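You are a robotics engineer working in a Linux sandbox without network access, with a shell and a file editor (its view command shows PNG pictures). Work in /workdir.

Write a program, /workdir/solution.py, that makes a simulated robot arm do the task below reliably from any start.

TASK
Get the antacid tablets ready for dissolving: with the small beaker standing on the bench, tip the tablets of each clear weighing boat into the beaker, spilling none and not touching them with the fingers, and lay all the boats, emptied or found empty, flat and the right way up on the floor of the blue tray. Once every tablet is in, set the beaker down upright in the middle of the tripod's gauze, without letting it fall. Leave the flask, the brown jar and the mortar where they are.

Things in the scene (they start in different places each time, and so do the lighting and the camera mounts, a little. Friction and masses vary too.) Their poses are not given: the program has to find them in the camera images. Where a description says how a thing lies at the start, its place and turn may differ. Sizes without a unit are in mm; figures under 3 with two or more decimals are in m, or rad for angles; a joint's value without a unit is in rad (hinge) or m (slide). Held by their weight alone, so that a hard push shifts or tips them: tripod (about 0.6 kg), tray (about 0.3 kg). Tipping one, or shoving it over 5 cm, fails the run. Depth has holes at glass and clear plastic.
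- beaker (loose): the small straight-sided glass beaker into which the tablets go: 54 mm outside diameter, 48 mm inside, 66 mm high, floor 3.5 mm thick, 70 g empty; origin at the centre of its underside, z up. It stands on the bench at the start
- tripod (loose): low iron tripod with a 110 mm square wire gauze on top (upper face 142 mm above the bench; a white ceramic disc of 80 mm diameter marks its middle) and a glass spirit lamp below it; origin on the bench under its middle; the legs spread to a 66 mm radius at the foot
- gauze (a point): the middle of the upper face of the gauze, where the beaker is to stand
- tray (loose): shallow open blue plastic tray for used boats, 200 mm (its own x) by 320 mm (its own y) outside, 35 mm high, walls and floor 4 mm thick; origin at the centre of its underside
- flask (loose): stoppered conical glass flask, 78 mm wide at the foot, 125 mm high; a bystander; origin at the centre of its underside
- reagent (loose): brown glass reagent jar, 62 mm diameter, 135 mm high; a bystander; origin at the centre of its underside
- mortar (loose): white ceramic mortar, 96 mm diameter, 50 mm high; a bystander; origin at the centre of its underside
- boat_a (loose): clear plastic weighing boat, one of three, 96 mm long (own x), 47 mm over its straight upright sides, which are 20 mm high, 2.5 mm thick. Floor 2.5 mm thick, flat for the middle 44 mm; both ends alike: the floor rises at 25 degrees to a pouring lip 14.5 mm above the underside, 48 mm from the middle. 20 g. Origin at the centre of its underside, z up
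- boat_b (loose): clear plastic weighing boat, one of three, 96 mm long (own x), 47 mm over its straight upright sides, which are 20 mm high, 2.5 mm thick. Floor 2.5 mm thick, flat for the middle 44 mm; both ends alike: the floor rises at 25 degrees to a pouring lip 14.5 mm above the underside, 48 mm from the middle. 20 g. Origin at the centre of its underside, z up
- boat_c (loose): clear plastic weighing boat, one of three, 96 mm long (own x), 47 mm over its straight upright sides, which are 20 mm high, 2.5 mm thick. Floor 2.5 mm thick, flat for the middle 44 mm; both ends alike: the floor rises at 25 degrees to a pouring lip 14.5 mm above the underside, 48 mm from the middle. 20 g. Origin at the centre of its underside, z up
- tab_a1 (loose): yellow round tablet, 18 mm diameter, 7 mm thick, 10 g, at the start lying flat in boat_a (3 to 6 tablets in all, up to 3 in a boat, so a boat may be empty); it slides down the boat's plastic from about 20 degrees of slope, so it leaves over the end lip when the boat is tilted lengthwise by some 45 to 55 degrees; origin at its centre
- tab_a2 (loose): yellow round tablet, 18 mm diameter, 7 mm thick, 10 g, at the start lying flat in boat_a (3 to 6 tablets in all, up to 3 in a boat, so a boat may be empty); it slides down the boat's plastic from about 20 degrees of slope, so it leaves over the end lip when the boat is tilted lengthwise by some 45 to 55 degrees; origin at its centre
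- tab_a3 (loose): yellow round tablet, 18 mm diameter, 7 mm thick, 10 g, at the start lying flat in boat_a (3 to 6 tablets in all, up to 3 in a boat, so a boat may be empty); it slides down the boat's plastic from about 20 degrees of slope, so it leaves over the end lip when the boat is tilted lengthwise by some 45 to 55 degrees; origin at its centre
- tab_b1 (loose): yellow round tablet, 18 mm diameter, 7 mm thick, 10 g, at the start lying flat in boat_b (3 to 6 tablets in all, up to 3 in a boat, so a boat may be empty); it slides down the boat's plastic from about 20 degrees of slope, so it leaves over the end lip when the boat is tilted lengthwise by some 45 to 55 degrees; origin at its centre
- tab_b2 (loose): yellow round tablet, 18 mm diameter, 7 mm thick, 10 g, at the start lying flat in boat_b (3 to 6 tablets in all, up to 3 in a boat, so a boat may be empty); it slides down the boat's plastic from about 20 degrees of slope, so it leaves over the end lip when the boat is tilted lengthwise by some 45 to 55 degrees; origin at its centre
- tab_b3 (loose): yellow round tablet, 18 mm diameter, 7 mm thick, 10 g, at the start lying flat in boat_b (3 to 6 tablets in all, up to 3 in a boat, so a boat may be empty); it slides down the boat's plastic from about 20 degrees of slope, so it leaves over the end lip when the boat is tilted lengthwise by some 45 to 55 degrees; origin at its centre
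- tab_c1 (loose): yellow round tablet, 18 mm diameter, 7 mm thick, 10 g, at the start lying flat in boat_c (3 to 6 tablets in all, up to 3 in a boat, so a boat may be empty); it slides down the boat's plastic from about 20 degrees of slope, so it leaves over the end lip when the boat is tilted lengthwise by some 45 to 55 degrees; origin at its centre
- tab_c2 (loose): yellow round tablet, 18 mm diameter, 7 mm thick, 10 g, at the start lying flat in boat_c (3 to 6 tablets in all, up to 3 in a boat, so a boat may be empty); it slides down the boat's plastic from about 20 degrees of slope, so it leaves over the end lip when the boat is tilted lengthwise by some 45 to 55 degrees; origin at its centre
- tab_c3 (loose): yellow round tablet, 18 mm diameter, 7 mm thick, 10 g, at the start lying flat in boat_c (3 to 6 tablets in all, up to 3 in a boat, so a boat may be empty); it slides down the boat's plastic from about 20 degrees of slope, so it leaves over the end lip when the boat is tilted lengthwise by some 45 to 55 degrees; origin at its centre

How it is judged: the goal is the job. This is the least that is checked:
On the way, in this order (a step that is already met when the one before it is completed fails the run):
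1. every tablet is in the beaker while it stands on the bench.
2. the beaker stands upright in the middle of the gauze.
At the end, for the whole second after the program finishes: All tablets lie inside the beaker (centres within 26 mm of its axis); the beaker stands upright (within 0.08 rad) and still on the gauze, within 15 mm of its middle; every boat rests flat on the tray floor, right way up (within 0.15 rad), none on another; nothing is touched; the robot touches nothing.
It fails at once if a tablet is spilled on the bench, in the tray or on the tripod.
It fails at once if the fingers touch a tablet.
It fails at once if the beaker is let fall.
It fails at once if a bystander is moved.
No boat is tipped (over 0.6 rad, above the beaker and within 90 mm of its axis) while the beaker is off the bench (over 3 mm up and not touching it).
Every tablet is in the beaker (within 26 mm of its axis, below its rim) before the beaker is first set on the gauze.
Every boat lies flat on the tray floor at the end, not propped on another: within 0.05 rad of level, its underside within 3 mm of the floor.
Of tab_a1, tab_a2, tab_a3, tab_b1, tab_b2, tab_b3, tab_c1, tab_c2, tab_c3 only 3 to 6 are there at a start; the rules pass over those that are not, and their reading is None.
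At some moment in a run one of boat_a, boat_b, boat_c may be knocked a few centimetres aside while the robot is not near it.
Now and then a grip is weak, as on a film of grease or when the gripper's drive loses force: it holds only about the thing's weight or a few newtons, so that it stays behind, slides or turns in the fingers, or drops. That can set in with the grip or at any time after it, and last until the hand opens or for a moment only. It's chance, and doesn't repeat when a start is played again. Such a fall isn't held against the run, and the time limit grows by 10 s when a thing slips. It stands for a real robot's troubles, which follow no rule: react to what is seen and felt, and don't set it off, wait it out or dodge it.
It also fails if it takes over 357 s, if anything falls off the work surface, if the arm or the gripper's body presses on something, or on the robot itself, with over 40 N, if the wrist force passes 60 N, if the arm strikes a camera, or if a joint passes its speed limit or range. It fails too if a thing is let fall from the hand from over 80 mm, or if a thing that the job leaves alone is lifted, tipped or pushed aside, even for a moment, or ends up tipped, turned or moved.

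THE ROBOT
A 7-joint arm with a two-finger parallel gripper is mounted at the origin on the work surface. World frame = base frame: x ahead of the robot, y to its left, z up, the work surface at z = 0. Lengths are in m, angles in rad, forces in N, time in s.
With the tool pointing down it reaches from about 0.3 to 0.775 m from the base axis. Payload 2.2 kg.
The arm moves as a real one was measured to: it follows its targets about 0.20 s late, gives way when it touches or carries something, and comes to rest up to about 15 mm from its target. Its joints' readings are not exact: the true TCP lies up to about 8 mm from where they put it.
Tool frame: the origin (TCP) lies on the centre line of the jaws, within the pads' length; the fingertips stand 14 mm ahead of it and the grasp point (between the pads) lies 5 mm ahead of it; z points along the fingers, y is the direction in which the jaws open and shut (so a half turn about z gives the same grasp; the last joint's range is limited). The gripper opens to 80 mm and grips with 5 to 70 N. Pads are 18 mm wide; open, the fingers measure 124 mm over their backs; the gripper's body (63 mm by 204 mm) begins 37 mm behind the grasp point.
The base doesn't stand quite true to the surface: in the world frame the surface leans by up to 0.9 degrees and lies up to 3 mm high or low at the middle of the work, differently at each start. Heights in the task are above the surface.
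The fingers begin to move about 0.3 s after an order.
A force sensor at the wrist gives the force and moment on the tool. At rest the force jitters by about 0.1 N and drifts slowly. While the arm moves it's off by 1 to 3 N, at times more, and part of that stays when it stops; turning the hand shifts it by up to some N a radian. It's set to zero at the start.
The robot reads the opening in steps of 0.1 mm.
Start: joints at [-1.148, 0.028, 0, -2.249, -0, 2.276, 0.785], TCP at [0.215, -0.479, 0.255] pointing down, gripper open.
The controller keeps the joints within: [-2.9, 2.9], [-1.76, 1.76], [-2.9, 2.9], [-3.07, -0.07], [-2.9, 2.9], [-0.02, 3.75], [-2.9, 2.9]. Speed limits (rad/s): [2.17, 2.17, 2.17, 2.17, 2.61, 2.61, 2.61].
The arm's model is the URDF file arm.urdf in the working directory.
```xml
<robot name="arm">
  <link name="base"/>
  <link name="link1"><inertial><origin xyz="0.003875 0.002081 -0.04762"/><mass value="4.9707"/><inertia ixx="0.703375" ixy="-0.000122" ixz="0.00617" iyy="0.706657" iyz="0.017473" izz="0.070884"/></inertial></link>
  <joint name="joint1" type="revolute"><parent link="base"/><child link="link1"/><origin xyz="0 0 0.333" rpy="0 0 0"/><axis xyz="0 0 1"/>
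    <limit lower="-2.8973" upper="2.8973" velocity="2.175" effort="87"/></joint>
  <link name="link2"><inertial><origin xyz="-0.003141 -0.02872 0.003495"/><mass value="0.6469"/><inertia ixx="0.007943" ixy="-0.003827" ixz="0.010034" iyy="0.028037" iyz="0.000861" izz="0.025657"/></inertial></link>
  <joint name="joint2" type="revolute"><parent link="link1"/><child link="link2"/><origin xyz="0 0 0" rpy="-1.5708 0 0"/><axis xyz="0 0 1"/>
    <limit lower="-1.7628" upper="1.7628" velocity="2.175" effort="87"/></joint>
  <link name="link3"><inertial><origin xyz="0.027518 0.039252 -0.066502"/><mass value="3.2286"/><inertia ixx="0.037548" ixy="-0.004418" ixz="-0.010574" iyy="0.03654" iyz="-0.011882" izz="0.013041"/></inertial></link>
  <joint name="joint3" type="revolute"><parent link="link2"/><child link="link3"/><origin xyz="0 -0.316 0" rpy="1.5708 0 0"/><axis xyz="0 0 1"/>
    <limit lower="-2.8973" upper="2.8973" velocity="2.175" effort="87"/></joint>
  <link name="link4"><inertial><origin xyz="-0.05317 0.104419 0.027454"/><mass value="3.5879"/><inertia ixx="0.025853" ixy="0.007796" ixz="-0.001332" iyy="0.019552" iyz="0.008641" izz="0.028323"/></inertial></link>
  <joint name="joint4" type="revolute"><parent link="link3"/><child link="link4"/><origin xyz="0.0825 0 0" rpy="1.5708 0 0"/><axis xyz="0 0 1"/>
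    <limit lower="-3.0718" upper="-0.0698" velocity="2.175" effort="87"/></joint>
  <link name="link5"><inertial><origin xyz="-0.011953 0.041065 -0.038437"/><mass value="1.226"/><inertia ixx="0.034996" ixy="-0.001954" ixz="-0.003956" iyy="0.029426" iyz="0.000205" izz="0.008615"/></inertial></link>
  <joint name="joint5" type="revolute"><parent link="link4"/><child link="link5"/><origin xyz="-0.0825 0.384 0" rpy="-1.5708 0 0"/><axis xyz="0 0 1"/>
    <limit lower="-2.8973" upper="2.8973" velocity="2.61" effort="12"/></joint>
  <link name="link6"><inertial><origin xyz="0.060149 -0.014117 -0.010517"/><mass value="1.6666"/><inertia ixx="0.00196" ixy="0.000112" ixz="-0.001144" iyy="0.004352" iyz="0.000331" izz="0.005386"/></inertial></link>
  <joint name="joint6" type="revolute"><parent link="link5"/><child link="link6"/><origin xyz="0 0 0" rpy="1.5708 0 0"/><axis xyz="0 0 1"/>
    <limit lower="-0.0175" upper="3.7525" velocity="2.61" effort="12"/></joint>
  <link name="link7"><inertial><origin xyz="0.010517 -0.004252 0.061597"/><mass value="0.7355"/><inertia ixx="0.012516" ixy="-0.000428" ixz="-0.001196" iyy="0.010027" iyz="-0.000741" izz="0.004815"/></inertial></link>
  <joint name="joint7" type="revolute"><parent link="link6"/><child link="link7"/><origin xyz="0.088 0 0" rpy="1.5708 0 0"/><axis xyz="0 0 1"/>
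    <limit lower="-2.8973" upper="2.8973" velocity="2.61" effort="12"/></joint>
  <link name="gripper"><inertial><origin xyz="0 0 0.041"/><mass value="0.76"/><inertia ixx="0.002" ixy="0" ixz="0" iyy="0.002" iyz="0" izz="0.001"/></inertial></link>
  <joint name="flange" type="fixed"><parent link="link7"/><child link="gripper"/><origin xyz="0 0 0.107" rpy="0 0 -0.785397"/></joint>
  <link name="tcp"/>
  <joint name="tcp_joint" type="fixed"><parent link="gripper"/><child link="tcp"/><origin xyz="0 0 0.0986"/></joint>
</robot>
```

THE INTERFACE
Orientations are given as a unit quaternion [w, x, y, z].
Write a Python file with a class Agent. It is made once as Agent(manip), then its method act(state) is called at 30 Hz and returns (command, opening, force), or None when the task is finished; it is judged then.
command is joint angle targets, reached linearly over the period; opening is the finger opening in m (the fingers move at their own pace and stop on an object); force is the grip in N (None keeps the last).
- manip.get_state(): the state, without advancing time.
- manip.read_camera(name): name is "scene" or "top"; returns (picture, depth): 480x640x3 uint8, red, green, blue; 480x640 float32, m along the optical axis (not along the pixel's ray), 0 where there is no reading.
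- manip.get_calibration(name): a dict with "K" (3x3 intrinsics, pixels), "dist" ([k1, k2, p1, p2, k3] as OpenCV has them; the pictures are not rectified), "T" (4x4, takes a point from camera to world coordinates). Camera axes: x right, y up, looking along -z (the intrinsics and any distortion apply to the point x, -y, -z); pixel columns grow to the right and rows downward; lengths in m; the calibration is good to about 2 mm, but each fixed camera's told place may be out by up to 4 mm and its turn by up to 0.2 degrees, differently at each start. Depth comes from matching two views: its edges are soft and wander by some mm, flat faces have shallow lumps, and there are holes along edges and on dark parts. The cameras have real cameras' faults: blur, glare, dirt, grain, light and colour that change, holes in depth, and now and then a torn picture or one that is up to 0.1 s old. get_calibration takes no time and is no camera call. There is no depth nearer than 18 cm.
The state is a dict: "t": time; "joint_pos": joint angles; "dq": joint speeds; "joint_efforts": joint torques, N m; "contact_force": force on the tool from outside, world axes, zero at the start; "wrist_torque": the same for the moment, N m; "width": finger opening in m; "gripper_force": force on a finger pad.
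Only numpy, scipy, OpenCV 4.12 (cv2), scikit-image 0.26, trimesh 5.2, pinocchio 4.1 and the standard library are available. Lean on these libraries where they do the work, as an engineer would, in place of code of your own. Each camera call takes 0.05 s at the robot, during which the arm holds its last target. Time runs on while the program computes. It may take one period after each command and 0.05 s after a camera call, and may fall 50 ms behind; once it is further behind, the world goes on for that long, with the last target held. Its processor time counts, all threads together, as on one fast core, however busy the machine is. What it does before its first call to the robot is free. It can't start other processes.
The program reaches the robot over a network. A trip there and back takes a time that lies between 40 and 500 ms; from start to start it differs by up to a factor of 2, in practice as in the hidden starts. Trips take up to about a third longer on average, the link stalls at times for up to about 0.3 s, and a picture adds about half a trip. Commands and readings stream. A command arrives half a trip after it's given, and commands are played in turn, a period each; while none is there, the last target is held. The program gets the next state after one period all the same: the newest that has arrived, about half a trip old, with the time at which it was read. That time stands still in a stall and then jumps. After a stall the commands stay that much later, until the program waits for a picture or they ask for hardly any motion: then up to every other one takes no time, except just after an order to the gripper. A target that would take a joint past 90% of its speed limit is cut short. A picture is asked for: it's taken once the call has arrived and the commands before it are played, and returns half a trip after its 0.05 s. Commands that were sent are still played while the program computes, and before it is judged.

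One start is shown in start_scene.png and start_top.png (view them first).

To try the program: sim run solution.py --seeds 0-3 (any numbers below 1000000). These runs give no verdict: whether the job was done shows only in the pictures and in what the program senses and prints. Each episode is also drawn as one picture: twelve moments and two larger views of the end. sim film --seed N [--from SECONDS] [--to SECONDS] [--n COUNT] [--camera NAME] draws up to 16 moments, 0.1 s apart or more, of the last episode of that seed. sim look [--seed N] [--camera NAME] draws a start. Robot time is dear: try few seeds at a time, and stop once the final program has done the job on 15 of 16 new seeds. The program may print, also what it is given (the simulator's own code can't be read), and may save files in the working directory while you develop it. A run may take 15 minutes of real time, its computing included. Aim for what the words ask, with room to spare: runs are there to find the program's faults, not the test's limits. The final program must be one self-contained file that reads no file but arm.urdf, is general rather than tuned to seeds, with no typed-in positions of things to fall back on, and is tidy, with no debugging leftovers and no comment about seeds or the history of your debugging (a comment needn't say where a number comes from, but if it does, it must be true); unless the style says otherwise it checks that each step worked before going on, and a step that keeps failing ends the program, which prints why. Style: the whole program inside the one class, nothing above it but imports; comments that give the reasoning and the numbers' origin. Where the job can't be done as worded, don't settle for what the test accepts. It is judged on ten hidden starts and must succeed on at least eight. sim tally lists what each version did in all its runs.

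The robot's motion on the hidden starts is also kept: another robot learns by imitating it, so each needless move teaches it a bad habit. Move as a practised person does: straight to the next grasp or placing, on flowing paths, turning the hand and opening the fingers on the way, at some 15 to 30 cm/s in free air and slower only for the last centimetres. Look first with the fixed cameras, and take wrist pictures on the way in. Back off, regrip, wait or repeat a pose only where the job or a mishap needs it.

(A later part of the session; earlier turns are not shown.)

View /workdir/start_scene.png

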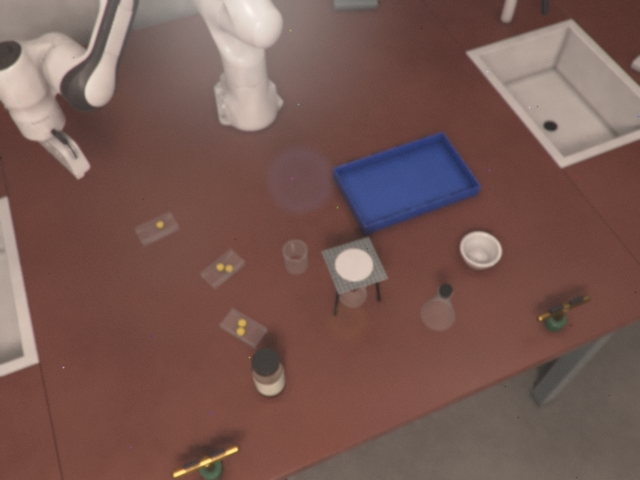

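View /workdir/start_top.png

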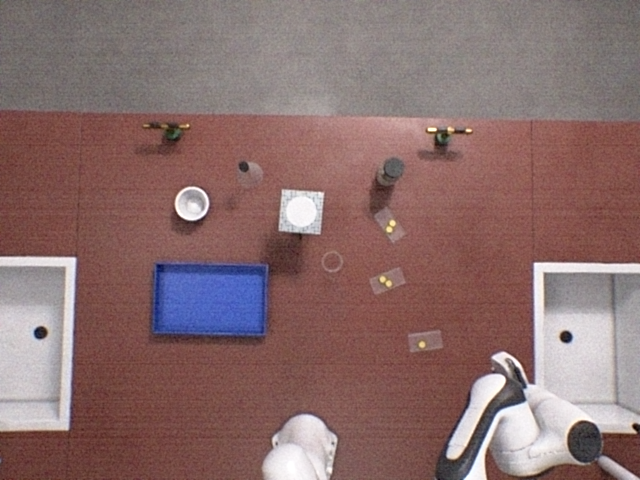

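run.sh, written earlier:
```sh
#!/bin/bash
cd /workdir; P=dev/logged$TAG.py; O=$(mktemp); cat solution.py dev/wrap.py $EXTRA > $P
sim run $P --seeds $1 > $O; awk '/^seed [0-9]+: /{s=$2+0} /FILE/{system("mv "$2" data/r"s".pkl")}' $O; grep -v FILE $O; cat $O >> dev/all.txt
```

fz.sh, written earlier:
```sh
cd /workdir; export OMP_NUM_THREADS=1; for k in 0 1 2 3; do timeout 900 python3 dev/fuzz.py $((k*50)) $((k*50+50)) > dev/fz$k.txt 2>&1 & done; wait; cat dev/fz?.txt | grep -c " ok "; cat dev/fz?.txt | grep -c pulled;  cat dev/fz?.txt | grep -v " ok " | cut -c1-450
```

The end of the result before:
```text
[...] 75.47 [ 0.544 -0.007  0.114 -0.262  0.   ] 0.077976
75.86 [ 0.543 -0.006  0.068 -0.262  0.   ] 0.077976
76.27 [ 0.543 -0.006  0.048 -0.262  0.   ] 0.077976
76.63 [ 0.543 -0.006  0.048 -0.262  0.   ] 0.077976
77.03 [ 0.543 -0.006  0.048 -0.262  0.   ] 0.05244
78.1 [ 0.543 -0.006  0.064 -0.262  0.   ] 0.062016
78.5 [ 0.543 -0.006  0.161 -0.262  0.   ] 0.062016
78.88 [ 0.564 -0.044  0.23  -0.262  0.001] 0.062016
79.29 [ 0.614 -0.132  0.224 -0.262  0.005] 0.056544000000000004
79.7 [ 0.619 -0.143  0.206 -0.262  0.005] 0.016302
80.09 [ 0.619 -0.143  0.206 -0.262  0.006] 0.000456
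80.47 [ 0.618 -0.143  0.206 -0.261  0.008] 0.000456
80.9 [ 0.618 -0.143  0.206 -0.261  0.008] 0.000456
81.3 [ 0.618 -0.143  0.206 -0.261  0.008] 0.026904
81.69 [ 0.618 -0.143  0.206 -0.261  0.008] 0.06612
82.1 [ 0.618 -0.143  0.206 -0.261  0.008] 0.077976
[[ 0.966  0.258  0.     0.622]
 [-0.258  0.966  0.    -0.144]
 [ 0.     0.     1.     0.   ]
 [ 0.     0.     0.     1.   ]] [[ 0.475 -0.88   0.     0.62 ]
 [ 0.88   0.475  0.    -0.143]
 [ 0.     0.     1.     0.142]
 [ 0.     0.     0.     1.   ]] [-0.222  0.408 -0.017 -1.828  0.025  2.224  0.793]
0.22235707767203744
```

```bash
cd /workdir && export OMP_NUM_THREADS=1; cat > dev/d4.py <<'E'
exec(open('dev/rp.py').read())
a.manip.i=20;v=a.look()
r_ = np.hypot(*a.kernel_axes(0.02))
S=[a.contrast(a.plan_view(w, w.rgb[..., 1] - w.rgb[..., 2], 0.008), r_ < 0.007,(r_ > 0.014) & (r_ < 0.02)) for w in v]
score=np.min(S,0);score[a.grid[...,0]>.78]=0;score[a.near(a.beaker[:3,3],.045)]=0
p,c=a.peak(score);print(p,score[c],a.beaker[:3,3],a.gauze[:3,3])
ims=[]
for w in v:
    u=a.project(w.cam,p+[0,0,.008])[0].astype(int);im=w.rgb[u[1]-40:u[1]+40,u[0]-40:u[0]+40,::-1].astype(np.uint8);im=cv2.resize(im,(480,480),interpolation=0);cv2.circle(im,(243,243),30,(255,0,0));ims.append(im)
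cv2.imwrite('pics/a.png',np.hstack(ims))
a.boats=[]
for i in (20,22):
  a.manip.i=i;v=a.look();a.offset=a.state['off']
  print('gauze fit',a.fit_standing(v,a.beaker_parts,a.gauze,a.known_things(None),turns=False)[1],a.fit_standing(v,a.beaker_parts,a.gauze,turns=False)[1], a.find_beaker(v,[]))
E
python3 dev/d4.py 5
```

View /workdir/pics/a.png

```text
[(0, 'top', 0.0), (1, 'top', 0.0), (2, 'scene', 0.0), (3, 'scene', 0.0), (4, 'scene', 3.6), (5, 'top', 12.1), (6, 'scene', 12.1), (7, 'scene', 15.1), (8, 'top', 21.8), (9, 'scene', 21.8), (10, 'top', 26.4), (11, 'scene', 26.4), (12, 'top', 32.6), (13, 'scene', 32.6), (14, 'top', 44.5), (15, 'top', 50.6), (16, 'scene', 50.6), (17, 'top', 61.1), (18, 'scene', 61.1), (19, 'scene', 65.2), (20, 'top', 74.4), (21, 'scene', 74.4), (22, 'top', 82.3), (23, 'scene', 82.3)]
[0.432 0.169 0.   ] 24.45205 [ 0.543 -0.006  0.   ] [ 0.62  -0.143  0.142]
gauze fit 0.029577464788732393 0.029577464788732393 (array([[ 1.   ,  0.   ,  0.   ,  0.543],
       [ 0.   ,  1.   ,  0.   , -0.007],
       [ 0.   ,  0.   ,  1.   ,  0.   ],
       [ 0.   ,  0.   ,  0.   ,  1.   ]]), np.float64(0.7843137254901961))
gauze fit 0.0 0.2682926829268293 (array([[1.   , 0.   , 0.   , 0.494],
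       [0.   , 1.   , 0.   , 0.156],
       [0.   , 0.   , 1.   , 0.   ],
       [0.   , 0.   , 0.   , 1.   ]]), np.float64(0.37767220902612825))
```

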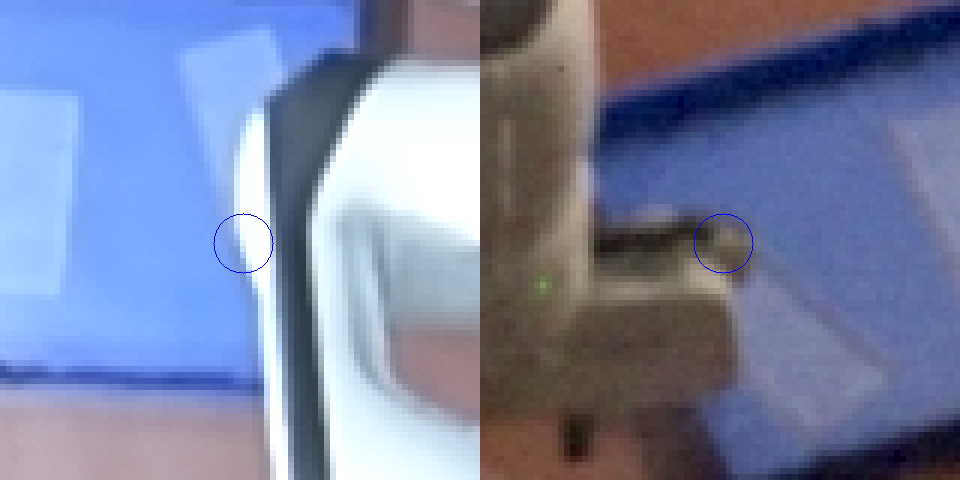

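```bash
cd /workdir && export OMP_NUM_THREADS=1; python3 - <<'E'
import sys;sys.path.insert(0,'dev');from ed import *
method('stray_tablet','''
    def stray_tablet(self, views):
        """Whether both cameras see a small yellow disc at the same spot, outside the boats and the
        beaker. The bare bench scores under 20."""
        r = np.hypot(*self.kernel_axes(0.02))
        scores = []
        for v in views:
            yellow = self.plan_view(v, np.maximum(v.rgb[..., 1] - v.rgb[..., 2], 0), 0.008)
            hidden = self.plan_view(v, self.grow(v.xyz[..., 2] > 0.045, 3), 0.008)
            scores.append(self.contrast(yellow, r < 0.007, (r > 0.014) & (r < 0.02)) * (1 - hidden))
        score = np.min(scores, 0)
        score[self.grid[..., 0] > 0.78] = 0  # out of reach, where the brass taps are
        for T in [self.beaker] + [boat.T for boat in self.boats]:
            score[self.near(T[:3, 3], 0.045)] = 0
        self.note("stray", score.max())
        return score.max() > 25
''')
edit('''        slow to start. 22 N is well above the sensor's error and well below the 40 N allowed.
''','''        slow to start. 22 N is well above the sensor's error and well below the 40 N allowed, but it
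        must show in two readings running: even a gentle touch can give one spike that high.
''','''        calm = np.array(self.state["contact_force"])
''','''        calm = np.array(self.state["contact_force"])
        pushed_at = set()
''','''            if np.linalg.norm(self.state["contact_force"] - calm) > 22:
''','''            pushed = np.linalg.norm(self.state["contact_force"] - calm) > 22
            pushed_at = pushed_at | {self.state["t"]} if pushed else set()
            if len(pushed_at) > 1:
''','''        if held is not None:
            T = self.flat((self.where() @ held.T)[:3, 3] * [1, 1, 0], self.x[3])
            if self.state["width"] > held.width - 0.008:
                self.held = held
                if self.x[2] < 0.06:
                    yield from self.move(self.departure(self.obstacles(held.boat, beaker=False)))
                    self.search(self.look())
                T = yield from self.put_back()
            if held.boat is None:
                self.beaker = T
            else:
                held.boat.T = T
''','''        if held is not None and self.state["width"] > held.width - 0.008:
            self.held = held
            if self.x[2] < 0.06:
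                yield from self.move(self.departure(self.obstacles(held.boat, beaker=False)))
                self.search(self.look())
            yield from self.put_back()
        elif held is not None and held.boat is not None:
            # A lost boat is matched to the nearest one found. A lost beaker is sought first where
            # it was grasped, not under the hand, where the glass lamp could pass for it.
            held.boat.T = self.flat((self.where() @ held.T)[:3, 3] * [1, 1, 0], self.x[3])
''','''        yield from self.set_down(legs, down, drop)
        return self.flat(spot.place, spot.yaw)
''','''        yield from self.set_down(legs, down, drop)
        T = self.flat(spot.place, spot.yaw)
        if held.boat is None:
            self.beaker = T
        else:
            held.boat.T = T
        return T
''')
E
python3 dev/st.py | cut -c1-40 | awk '{printf "%s  ", $0} NR%3==0{print ""}'
```

```text
0 [4, 4, 34, 35] ELL 143 [ 0.87 -0.48  0  1 [5, 33, 34, 30] LLL 143 [ 0.87 -0.48    2 [7, 31, 28, 20] LLL 152 [ 0.88 -0.48    
3 [5, 33, 36, 26] LLL 144 [ 0.88 -0.48    4 [9, 29, 40, 31] LLL 139 [ 0.87 -0.48    5 [1, 1, 35, 27] ELL 155 [ 0.88 -0.48  0  
6 [5, 26, 33, 23] LLL 137 [ 0.88 -0.48    7 [6, 41, 35, 30] LLL 143 [ 0.87 -0.48    8 [5, 38, 23, 22] LLL 140 [ 0.88 -0.48    
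9 [7, 29, 29, 28] LLL 139 [ 0.88 -0.48    10 [3, 38, 42, 34] LLL 139 [ 0.87 -0.48   11 [7, 7, 18, 11] LLL 142 [ 0.87 -0.48    
12 [4, 36, 35, 35] LLL 158 [ 0.88 -0.48   13 [5, 5, 29, 35] ELL 143 [ 0.87 -0.48    14 [6, 26, 26, 26] LLL 146 [ 0.88 -0.48   
15 [5, 5, 33, 33] ELL 142 [ 0.88 -0.48    16 [4, 22, 4, 34] LEL 150 [ 0.87 -0.48    17 [5, 39, 34, 29] LLL 159 [ 0.88 -0.48   
18 [4, 19, 26, 28] LLL 141 [ 0.87 -0.47   19 [7, 33, 31, 18] LLL 153 [ 0.88 -0.48   20 [4, 31, 33, 34] LLL 143 [ 0.88 -0.48   
21 [2, 36, 28, 21] LLL 162 [ 0.88 -0.48   22 [4, 4, 37, 23] ELL 149 [ 0.87 -0.48    23 [7, 33, 24, 29] LLL 159 [ 0.88 -0.48   
24 [7, 7, 33, 29] ELL 130 [ 0.87 -0.48    25 [4, 28, 27, 4] LLE 131 [ 0.87 -0.48    26 [0, 37, 34, 24] LLL 141 [ 0.87 -0.48   
27 [7, 33, 39, 35] LLL 148 [ 0.88 -0.48   28 [5, 27, 23, 21] LLL 150 [ 0.88 -0.48   29 [6, 42, 35, 29] LLL 164 [ 0.88 -0.48   
30 [4, 4, 34, 39] ELL 144 [ 0.87 -0.48    31 [6, 19, 41, 20] LLL 144 [ 0.88 -0.47   32 [5, 31, 5, 26] LEL 147 [ 0.87 -0.48    
33 [6, 33, 41, 39] LLL 152 [ 0.88 -0.48   34 [9, 30, 29, 35] LLL 157 [ 0.88 -0.48   35 [4, 4, 31, 26] ELL 152 [ 0.88 -0.48    
36 [4, 32, 40, 33] LLL 149 [ 0.87 -0.48   37 [7, 41, 40, 36] LLL 153 [ 0.87 -0.48   38 [3, 36, 37, 35] LLL 149 [ 0.88 -0.48   
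39 [3, 14, 32, 18] LLL 138 [ 0.88 -0.48   40 [6, 42, 34, 29] LLL 131 [ 0.87 -0.48   41 [3, 30, 27, 23] LLL 140 [ 0.87 -0.48
```

```bash
cd /workdir && python3 - <<'E'
import sys;sys.path.insert(0,'dev');from ed import *
edit("The bare bench scores under 20.","The bare bench scores under 10 and most tablets over 20.","score.max() > 25","score.max() > 19")
edit("['stay','weak','','late']","['weak']",fn='dev/inj.py')
E
TAG=b EXTRA=dev/inj.py dev/run.sh 6
```

```text
seed 6: ran (82.88 s, 1.37 s of it while the program computed)
  peaks (forces smoothed over 0.04 s; joint_speed as a share of its limit): {'wrist_N': 13.6, 'joint_speed': 0.5}
  printed:
      0.0 s  3 of the 3 boats hold tablets
       plan b1 l12 k0 s1 [ 0.448 -0.271  0.015  0.362 -0.209] r29 pour20
       4.6 check 0.813 [0.4 0.5]
       6.3 touch -4.251
       INJECT weak
      8.8 s  the grip has gone weak: taking hold again
       10.9 set 1.0 [ 2.2 -1.4 -2.9  1.4 -5.7]
       INJECT 
       15.3 hold 0.753 [-0.   3.2  0.7 -1.5]
       15.3 offset [-1.   2.7 -4.3]
       15.3 beaker 0.758 [0. 0.]
       22.2 set 1.0 [-0.6 -0.2  3.  -1.2  3.2]
     22.8 s  laid a boat in the tray
       plan b19 l12 k0 s1 [ 0.481 -0.175  0.015  0.315 -0.209] r16 pour20
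       26.8 check 0.824 [-5.7  0.2]
       26.8 check 0.786 [1.1 5.1]
       INJECT 
       30.8 hold 0.815 [ 0.7 -0.3  1.9 -9.6]
       30.8 offset [-0.9  2.5 -4.3]
       30.8 beaker 0.726 [0.4 0.3]
       37.5 set 1.0 [ 0.4 -1.   2.8 -2.1  0.5]
     38.0 s  laid a boat in the tray
       plan b1 l12 k0 s1 [ 0.631 -0.269  0.015 -0.196 -0.209] r28 pour-19
       42.8 check 0.767 [ 0.6 -0. ]
       42.8 check 0.807 [-4.6 -1.2]
       INJECT 
       47.9 hold 0.756 [-0.2 -2.4  1.5  2.7]
       47.9 offset [-3.2  1.2 -4.3]
       47.9 beaker 0.728 [0.5 0. ]
       54.1 set 1.0 [ 0.7 -0.   1.6 -1.2 -1.4]
     54.7 s  laid a boat in the tray
       plan beaker [ 0.517 -0.067  0.048 -0.262  0.   ] r40 
       58.0 check 0.815 [-3.1  0.7]
       58.0 beaker 0.788 [-0.7 -0.1]
       58.0 stray 5.009
       INJECT stay
     62.6 s  the load slipped out of the fingers
       66.6 beaker 0.569 [ 1.5 -0.1]
       66.6 stray 6.396
       plan beaker [ 0.518 -0.067  0.048 -0.262  0.   ] r40 
       69.0 beaker 0.821 [-1.2  1.4]
       69.0 stray 5.945
       INJECT weak
     72.2 s  the grip has gone weak: taking hold again
       74.4 set 1.0 [ 0.5 -0.9 -0.  -1.4  0.6]
       INJECT 
       78.9 set 1.0 [-0.2 -0.2  0.4  0.6 -1.9]
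       81.4 beaker 0.836 [2.1 4.9]
     81.4 s  set the beaker on the gauze
     81.4 s  done
seed 6 drawn, picture: /workdir/pics/film_54_6.png
1 run
```

View /workdir/pics/film_54_6.png

```bash
cd /workdir && cp solution.py dev/noted.py && awk 'length>110{print FNR": "length}' solution.py | tr '\n' ' '; grep -n "self.note\|def note" solution.py; grep -n "\.room\|\.shares\|without\|seen_from\|\.seen\b" solution.py
```

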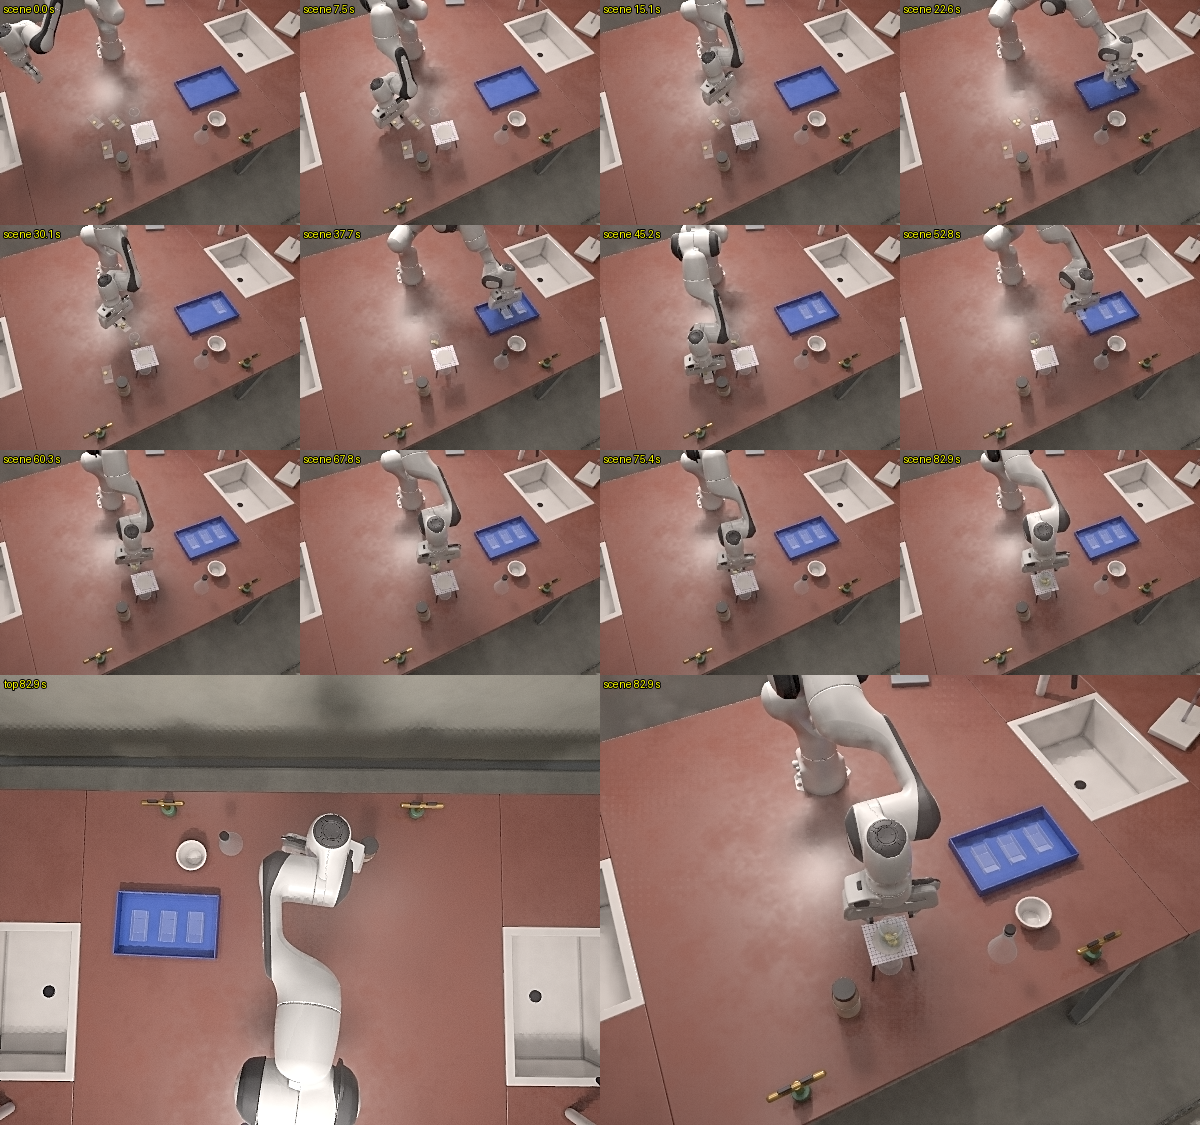

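```text
818: 113 825: 111 877: 111 886: 111 973: 111 985: 112 988: 140 1006: 116 1021: 116 1031: 115 1156: 114 1175: 115 1289: 124 1349: 111 1404: 111 1556: 119 415:        self.note("stray", score.max())
1191:        self.note("set", felt, self.measured() - down)
1282:                self.note("check", quality, (T - boat.T)[:2, 3])
1295:        self.note("beaker", quality, (T - self.beaker)[:2, 3])
1307:            self.note("gauze", quality, (T - self.gauze)[:2, 3])
1357:            self.note("hold", quality, x, views, clues, T, place(x))
1370:        self.note("offset", self.offset)
1421:            self.note("touch", error * 1000)
1488:                    self.note("plan", grasp)
1510:        self.note("plan", grasp)
1604:    def note(self, *what):
343:            parts_of = [cv2.GaussianBlur((self.outline(c.cam, parts, T, c.box) - c.seen) * c.weight,
364:            both += (band & model & (c.seen > 0.5)).sum()
365:            either += (band & (model | (c.seen > 0.5))).sum()
609:    def obstacles(self, without=None, beaker=True):
613:                                  for b in self.boats if b is not without]
773:            g.room = room
797:            if best is None or seen > best.seen + 0.1:
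913:        grasps = [g for g in self.plain_grasps(boat, boat.T) if g.room > 0.008]
944:            g.room = room
952:            if g.room < -0.012 or self.clearance(g.x, bystanders, 0.08, in_line)[0] < 0.006:
973:                if any(p.room > self.ROOM + 0.005 and p.back < 0.02 for p in self.plain_grasps(boat, g.after)):
1246:                                      seen_from=None) for T in boats]
1250:    def known_things(self, without):
1255:        things = [(hand, self.where())] + [(self.boat_parts, b.T) for b in self.lying() if b is not without]
1256:        if self.held is not None and self.held.boat is not None and self.held.boat is not without:
1258:        return things + ([] if without is None else [(self.beaker_parts, self.beaker)])
1269:        boat.T, boat.sure, boat.seen_from = T, True, self.x
1385:        if not self.check_boats(views, target) or target.seen_from is not self.x:
1393:        if boat.seen_from is self.x and np.linalg.norm(self.x[:3] - boat.T[:3, 3]) < 0.16:
1492:            raise RuntimeError("the hand can't get at a boat without striking something")
```

```bash
cd /workdir && export OMP_NUM_THREADS=1; python3 - <<'E'
import sys,pickle,numpy as np;sys.path.insert(0,'dev');from ed import *
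print(np.abs([pickle.load(open(f'data/s{i}.pkl','rb'))['cal'][n]['dist'] for i in range(0,42,4) for n in('top','scene')]).max(0))
edit("it keeps 4 mm off the bench","it keeps 3.5 mm off the bench",
"""Tablets leave by 55 degrees. They fly about 12 mm on while falling to the rim, so the
    # lip is kept that far short of the beaker's axis, and as low as the boat's corners allow.""",
"""Tablets leave by 55 degrees. They fly on an estimated 13 mm while falling to the rim,
    # so the lip is kept that far short of the beaker's axis, and as low as the boat's corners allow.""",
"These values were fitted to its logged joint torques and errors.","These values are rounded fits to its joint torques and errors.",
"    # Spheres (joint, centre, radius) around the wrist and forearm, with some to spare.","    # Spheres (joint, centre, radius) for the wrist and forearm: estimates, as the URDF has no shapes.",
"The lean shows the lip to the cameras and halves the tilt at the end.","The lean shows the lip to the cameras and leaves the hand less tilted at the end.",
"add up to 20 mm at worst","add up to about 20 mm at worst",
"""        self.beaker = self.held = self.state = self.command = None
""","""        self.cams = {}
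        self.beaker = self.gauze = self.tray = None  # poses, as last seen or set down
        self.bystanders = self.fittings = self.fixtures = self.tall = None  # what to keep clear of
        self.held = self.state = self.command = self.q = self.home = self.home_q = None
""","""        self.cams = {}
        for name in ("top\"""","""        for name in ("top\"""",
"""        room = self.clearance(xs[[0, 5, 9, -1]], self.obstacles(held.boat, beaker=False), held.width, held).min()
""","""        obstacles = self.obstacles(held.boat, beaker=False)
        room = self.clearance(xs[[0, 5, 9, -1]], obstacles, held.width, held).min()
""","""        cost = (120 * max(0, 0.02 - room) + 6 * max(0, 0.8 - shares["scene"]) + 2 * max(0, 0.6 - shares["top"])
                + self.effort(there[-2:]) + 0.5 * self.effort(tilting))
        return SimpleNamespace(cost=cost, yaw=yaw, x=xs[0], q=there[-1], room=room, shares=shares)
""","""        unseen = 6 * max(0, 0.8 - shares["scene"]) + 2 * max(0, 0.6 - shares["top"])
        return 120 * max(0, 0.02 - room) + unseen + self.effort(there[-2:]) + 0.5 * self.effort(tilting)
""","""            pour = self.pours[key]
            if pour is not None and (best is None or cost + pour.cost < best.cost):
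                best = SimpleNamespace(**{**vars(pour), "cost": cost + pour.cost})
""","""            if self.pours[key] is not None and (best is None or cost + self.pours[key] < best.cost):
                best = SimpleNamespace(cost=cost + self.pours[key], yaw=yaw)
""","""        taken = [(to_tray @ b.T)[1, 3] * far for b in self.boats if b is not boat and self.in_tray(b.T[:3, 3])]
""","""        taken = [(to_tray @ b.T)[1, 3] * far for b in self.boats
                 if b is not boat and self.in_tray(b.T[:3, 3])]
""","""                spots.append((20 * abs(y - lane) + 8 * abs(x) + 1.2 * s, place, self.yaw_of(self.tray) + turn))
""","""                cost = 20 * abs(y - lane) + 8 * abs(x) + 1.2 * s
                spots.append((cost, place, self.yaw_of(self.tray) + turn))
""","""                if any(p.room > self.ROOM + 0.005 and p.back < 0.02 for p in self.plain_grasps(boat, g.after)):
""","""                if any(p.room > 0.02 and p.back < 0.02 for p in self.plain_grasps(boat, g.after)):
""","""                       for turn in np.radians(np.arange(-180, 180, 15)) for yaw in self.hand_yaws(turn, place)])
""","""                       for turn in np.radians(np.arange(-180, 180, 15))
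                       for yaw in self.hand_yaws(turn, place)])
""","""        costs = (200 * np.maximum(0, 0.02 - rooms) + np.abs(xs[:, 4]) + 0.2 * np.abs(xs[:, 3] - x[3])
                 + 0.5 * np.abs(np.sin(xs[:, 3] + 0.3)) + 0.1 * np.abs(xs[:, 3] - 0.785) + 0.8 * np.maximum(0, xs[:, 4] * np.cos(xs[:, 3])))
""","""        yaws, leans = xs[:, 3], xs[:, 4]
        hiding = 0.5 * np.abs(np.sin(yaws + 0.3)) + 0.8 * np.maximum(0, leans * np.cos(yaws))
        turning = 0.2 * np.abs(yaws - x[3]) + 0.1 * np.abs(yaws - 0.785)
        costs = 200 * np.maximum(0, 0.02 - rooms) + np.abs(leans) + hiding + turning
""","yaw=yaw, room=rooms[k])","yaw=yaw)",
"""        torque = (pin.rnea(self.model, self.data, q, v, a) - pin.computeGeneralizedGravity(self.model, self.data, q)
                  + self.ROTOR * a + J.T @ (self.TCP_DAMPER * (J @ v)) + self.JOINT_DAMPER * v
""","""        torque = (pin.rnea(self.model, self.data, q, v, a)
                  - pin.computeGeneralizedGravity(self.model, self.data, q)
                  + self.ROTOR * a + J.T @ (self.TCP_DAMPER * (J @ v)) + self.JOINT_DAMPER * v
""","""        lengths = np.maximum(np.linalg.norm(steps[:, :3], axis=1), np.linalg.norm(steps[:, 3:], axis=1) / self.TURN)
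""","""        lengths = np.maximum(np.linalg.norm(steps[:, :3], axis=1),
                             np.linalg.norm(steps[:, 3:], axis=1) / self.TURN)
""","""        if self.clearance(xs[4::4], obstacles[obstacles[:, 3] > 0], self.state["width"], self.held).min() < -0.002:
""","""        bystanders = obstacles[obstacles[:, 3] > 0]
        if self.clearance(xs[4::4], bystanders, self.state["width"], self.held).min() < -0.002:
""","""                T = yield from self.put_back()
            self.opening = planned.width + 0.016
""","""                T = yield from self.put_back()
                if boat is None and self.on_gauze():
                    return
            self.opening = planned.width + 0.016
""","""                return (yield from deliver(self.held))
""","""                yield from deliver(self.held)
                return
""","""            yield from self.move([(self.hand_for(planned, [0, 0, 0], T[:3, 3], self.x[3]), 0.06)], grip=self.GRIP)
""","""            again = self.hand_for(planned, [0, 0, 0], T[:3, 3], self.x[3])
            yield from self.move([(again, 0.06)], grip=self.GRIP)
""","""        legs = legs + [(self.moved(down, [0, 0, drop]), self.FAST), (self.moved(down, [0, 0, doubt]), 0.08)] + last
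""","""        legs = [*legs, (self.moved(down, [0, 0, drop]), self.FAST),
                (self.moved(down, [0, 0, doubt]), 0.08), *last]
""",'''as they land. False if it is not there, or is hidden though needed."""''','''as they land. False if it is not there, or
        is hidden though needed."""''',
"""            grasp.x = np.r_[self.carry_points(shift, grasp.x[:3]), grasp.x[3] + self.yaw_of(shift), grasp.x[4]]
""","""            grasp.x = np.r_[self.carry_points(shift, grasp.x[:3]), grasp.x[3:] + [self.yaw_of(shift), 0]]
""","""            legs += [(x, 0.2) for x in self.route(level, self.moved(down, [0, 0, 0.045]), obstacles, held.width, held)]
""","""            over = self.moved(down, [0, 0, 0.045])
            legs += [(x, 0.2) for x in self.route(level, over, obstacles, held.width, held)]
""","""        self.boats = [SimpleNamespace(T=T, loaded""","""        # A boat stops being sure once it is handled, until it is seen again (from the pose seen_from).
        self.boats = [SimpleNamespace(T=T, loaded""",
"""        self.bench_felt = self.jostled = False
""","""        self.bench_felt = False
        self.jostled = False  # whether the tripod may have been brushed
""")
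import shutil,re;shutil.copy('solution.py','dev/noted.py')
s=open('solution.py').read()
s=re.sub(r'\n *self\.note\(.*','',s).replace('    def note(self, *what):\n        pass\n\n','')
open('solution.py','w').write(s)
E
grep -n "note" solution.py; awk 'length>110{print FNR": "length}' solution.py; python3 -m pyflakes solution.py 2>&1 | head
sed -i "s/from solution import Agent/sys.path.insert(0,'dev');from noted import Agent/; s/+(' pour%d r%d v%.1f'%(np.degrees(g.pour.yaw),g.pour.room\*1e3,g.pour.shares\['scene'\])/+(' pour%d'%(np.degrees(g.pour.yaw))/; s/g.room\*1e3/getattr(g,'room',0)*1e3/" dev/off.py; head -12 dev/fuzz.py; python3 dev/off.py | grep -c done; dev/fz.sh
```

```text
[0.05 0.06 0.   0.   0.  ]
1361: 111
# random layouts like those seen, ideal arm and cameras: does the planner get through?
import sys,pickle,time,numpy as np
from types import SimpleNamespace as NS
src=open('dev/off.py').read();exec(src[:src.index('seeds=')])
Ls=pickle.load(open('data/layouts.pkl','rb'));d=pickle.load(open('data/s0.pkl','rb'))
class F(A):
    def survey(s):
        s.setup_cameras();r=np.random.default_rng(s.seed)
        while True:
            L=Ls[r.integers(42)];s.tray=Ls[r.integers(42)]['tray'];s.bystanders=L['by']
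            s.gauze=s.flat([r.uniform(.54,.72),r.uniform(-.2,.16),.142],r.uniform(-.5,.5));s.beaker=s.flat([r.uniform(.39,.6),r.uniform(-.17,.15),0])
            B=[]
42
bash: dev/fz.sh: Permission denied
```

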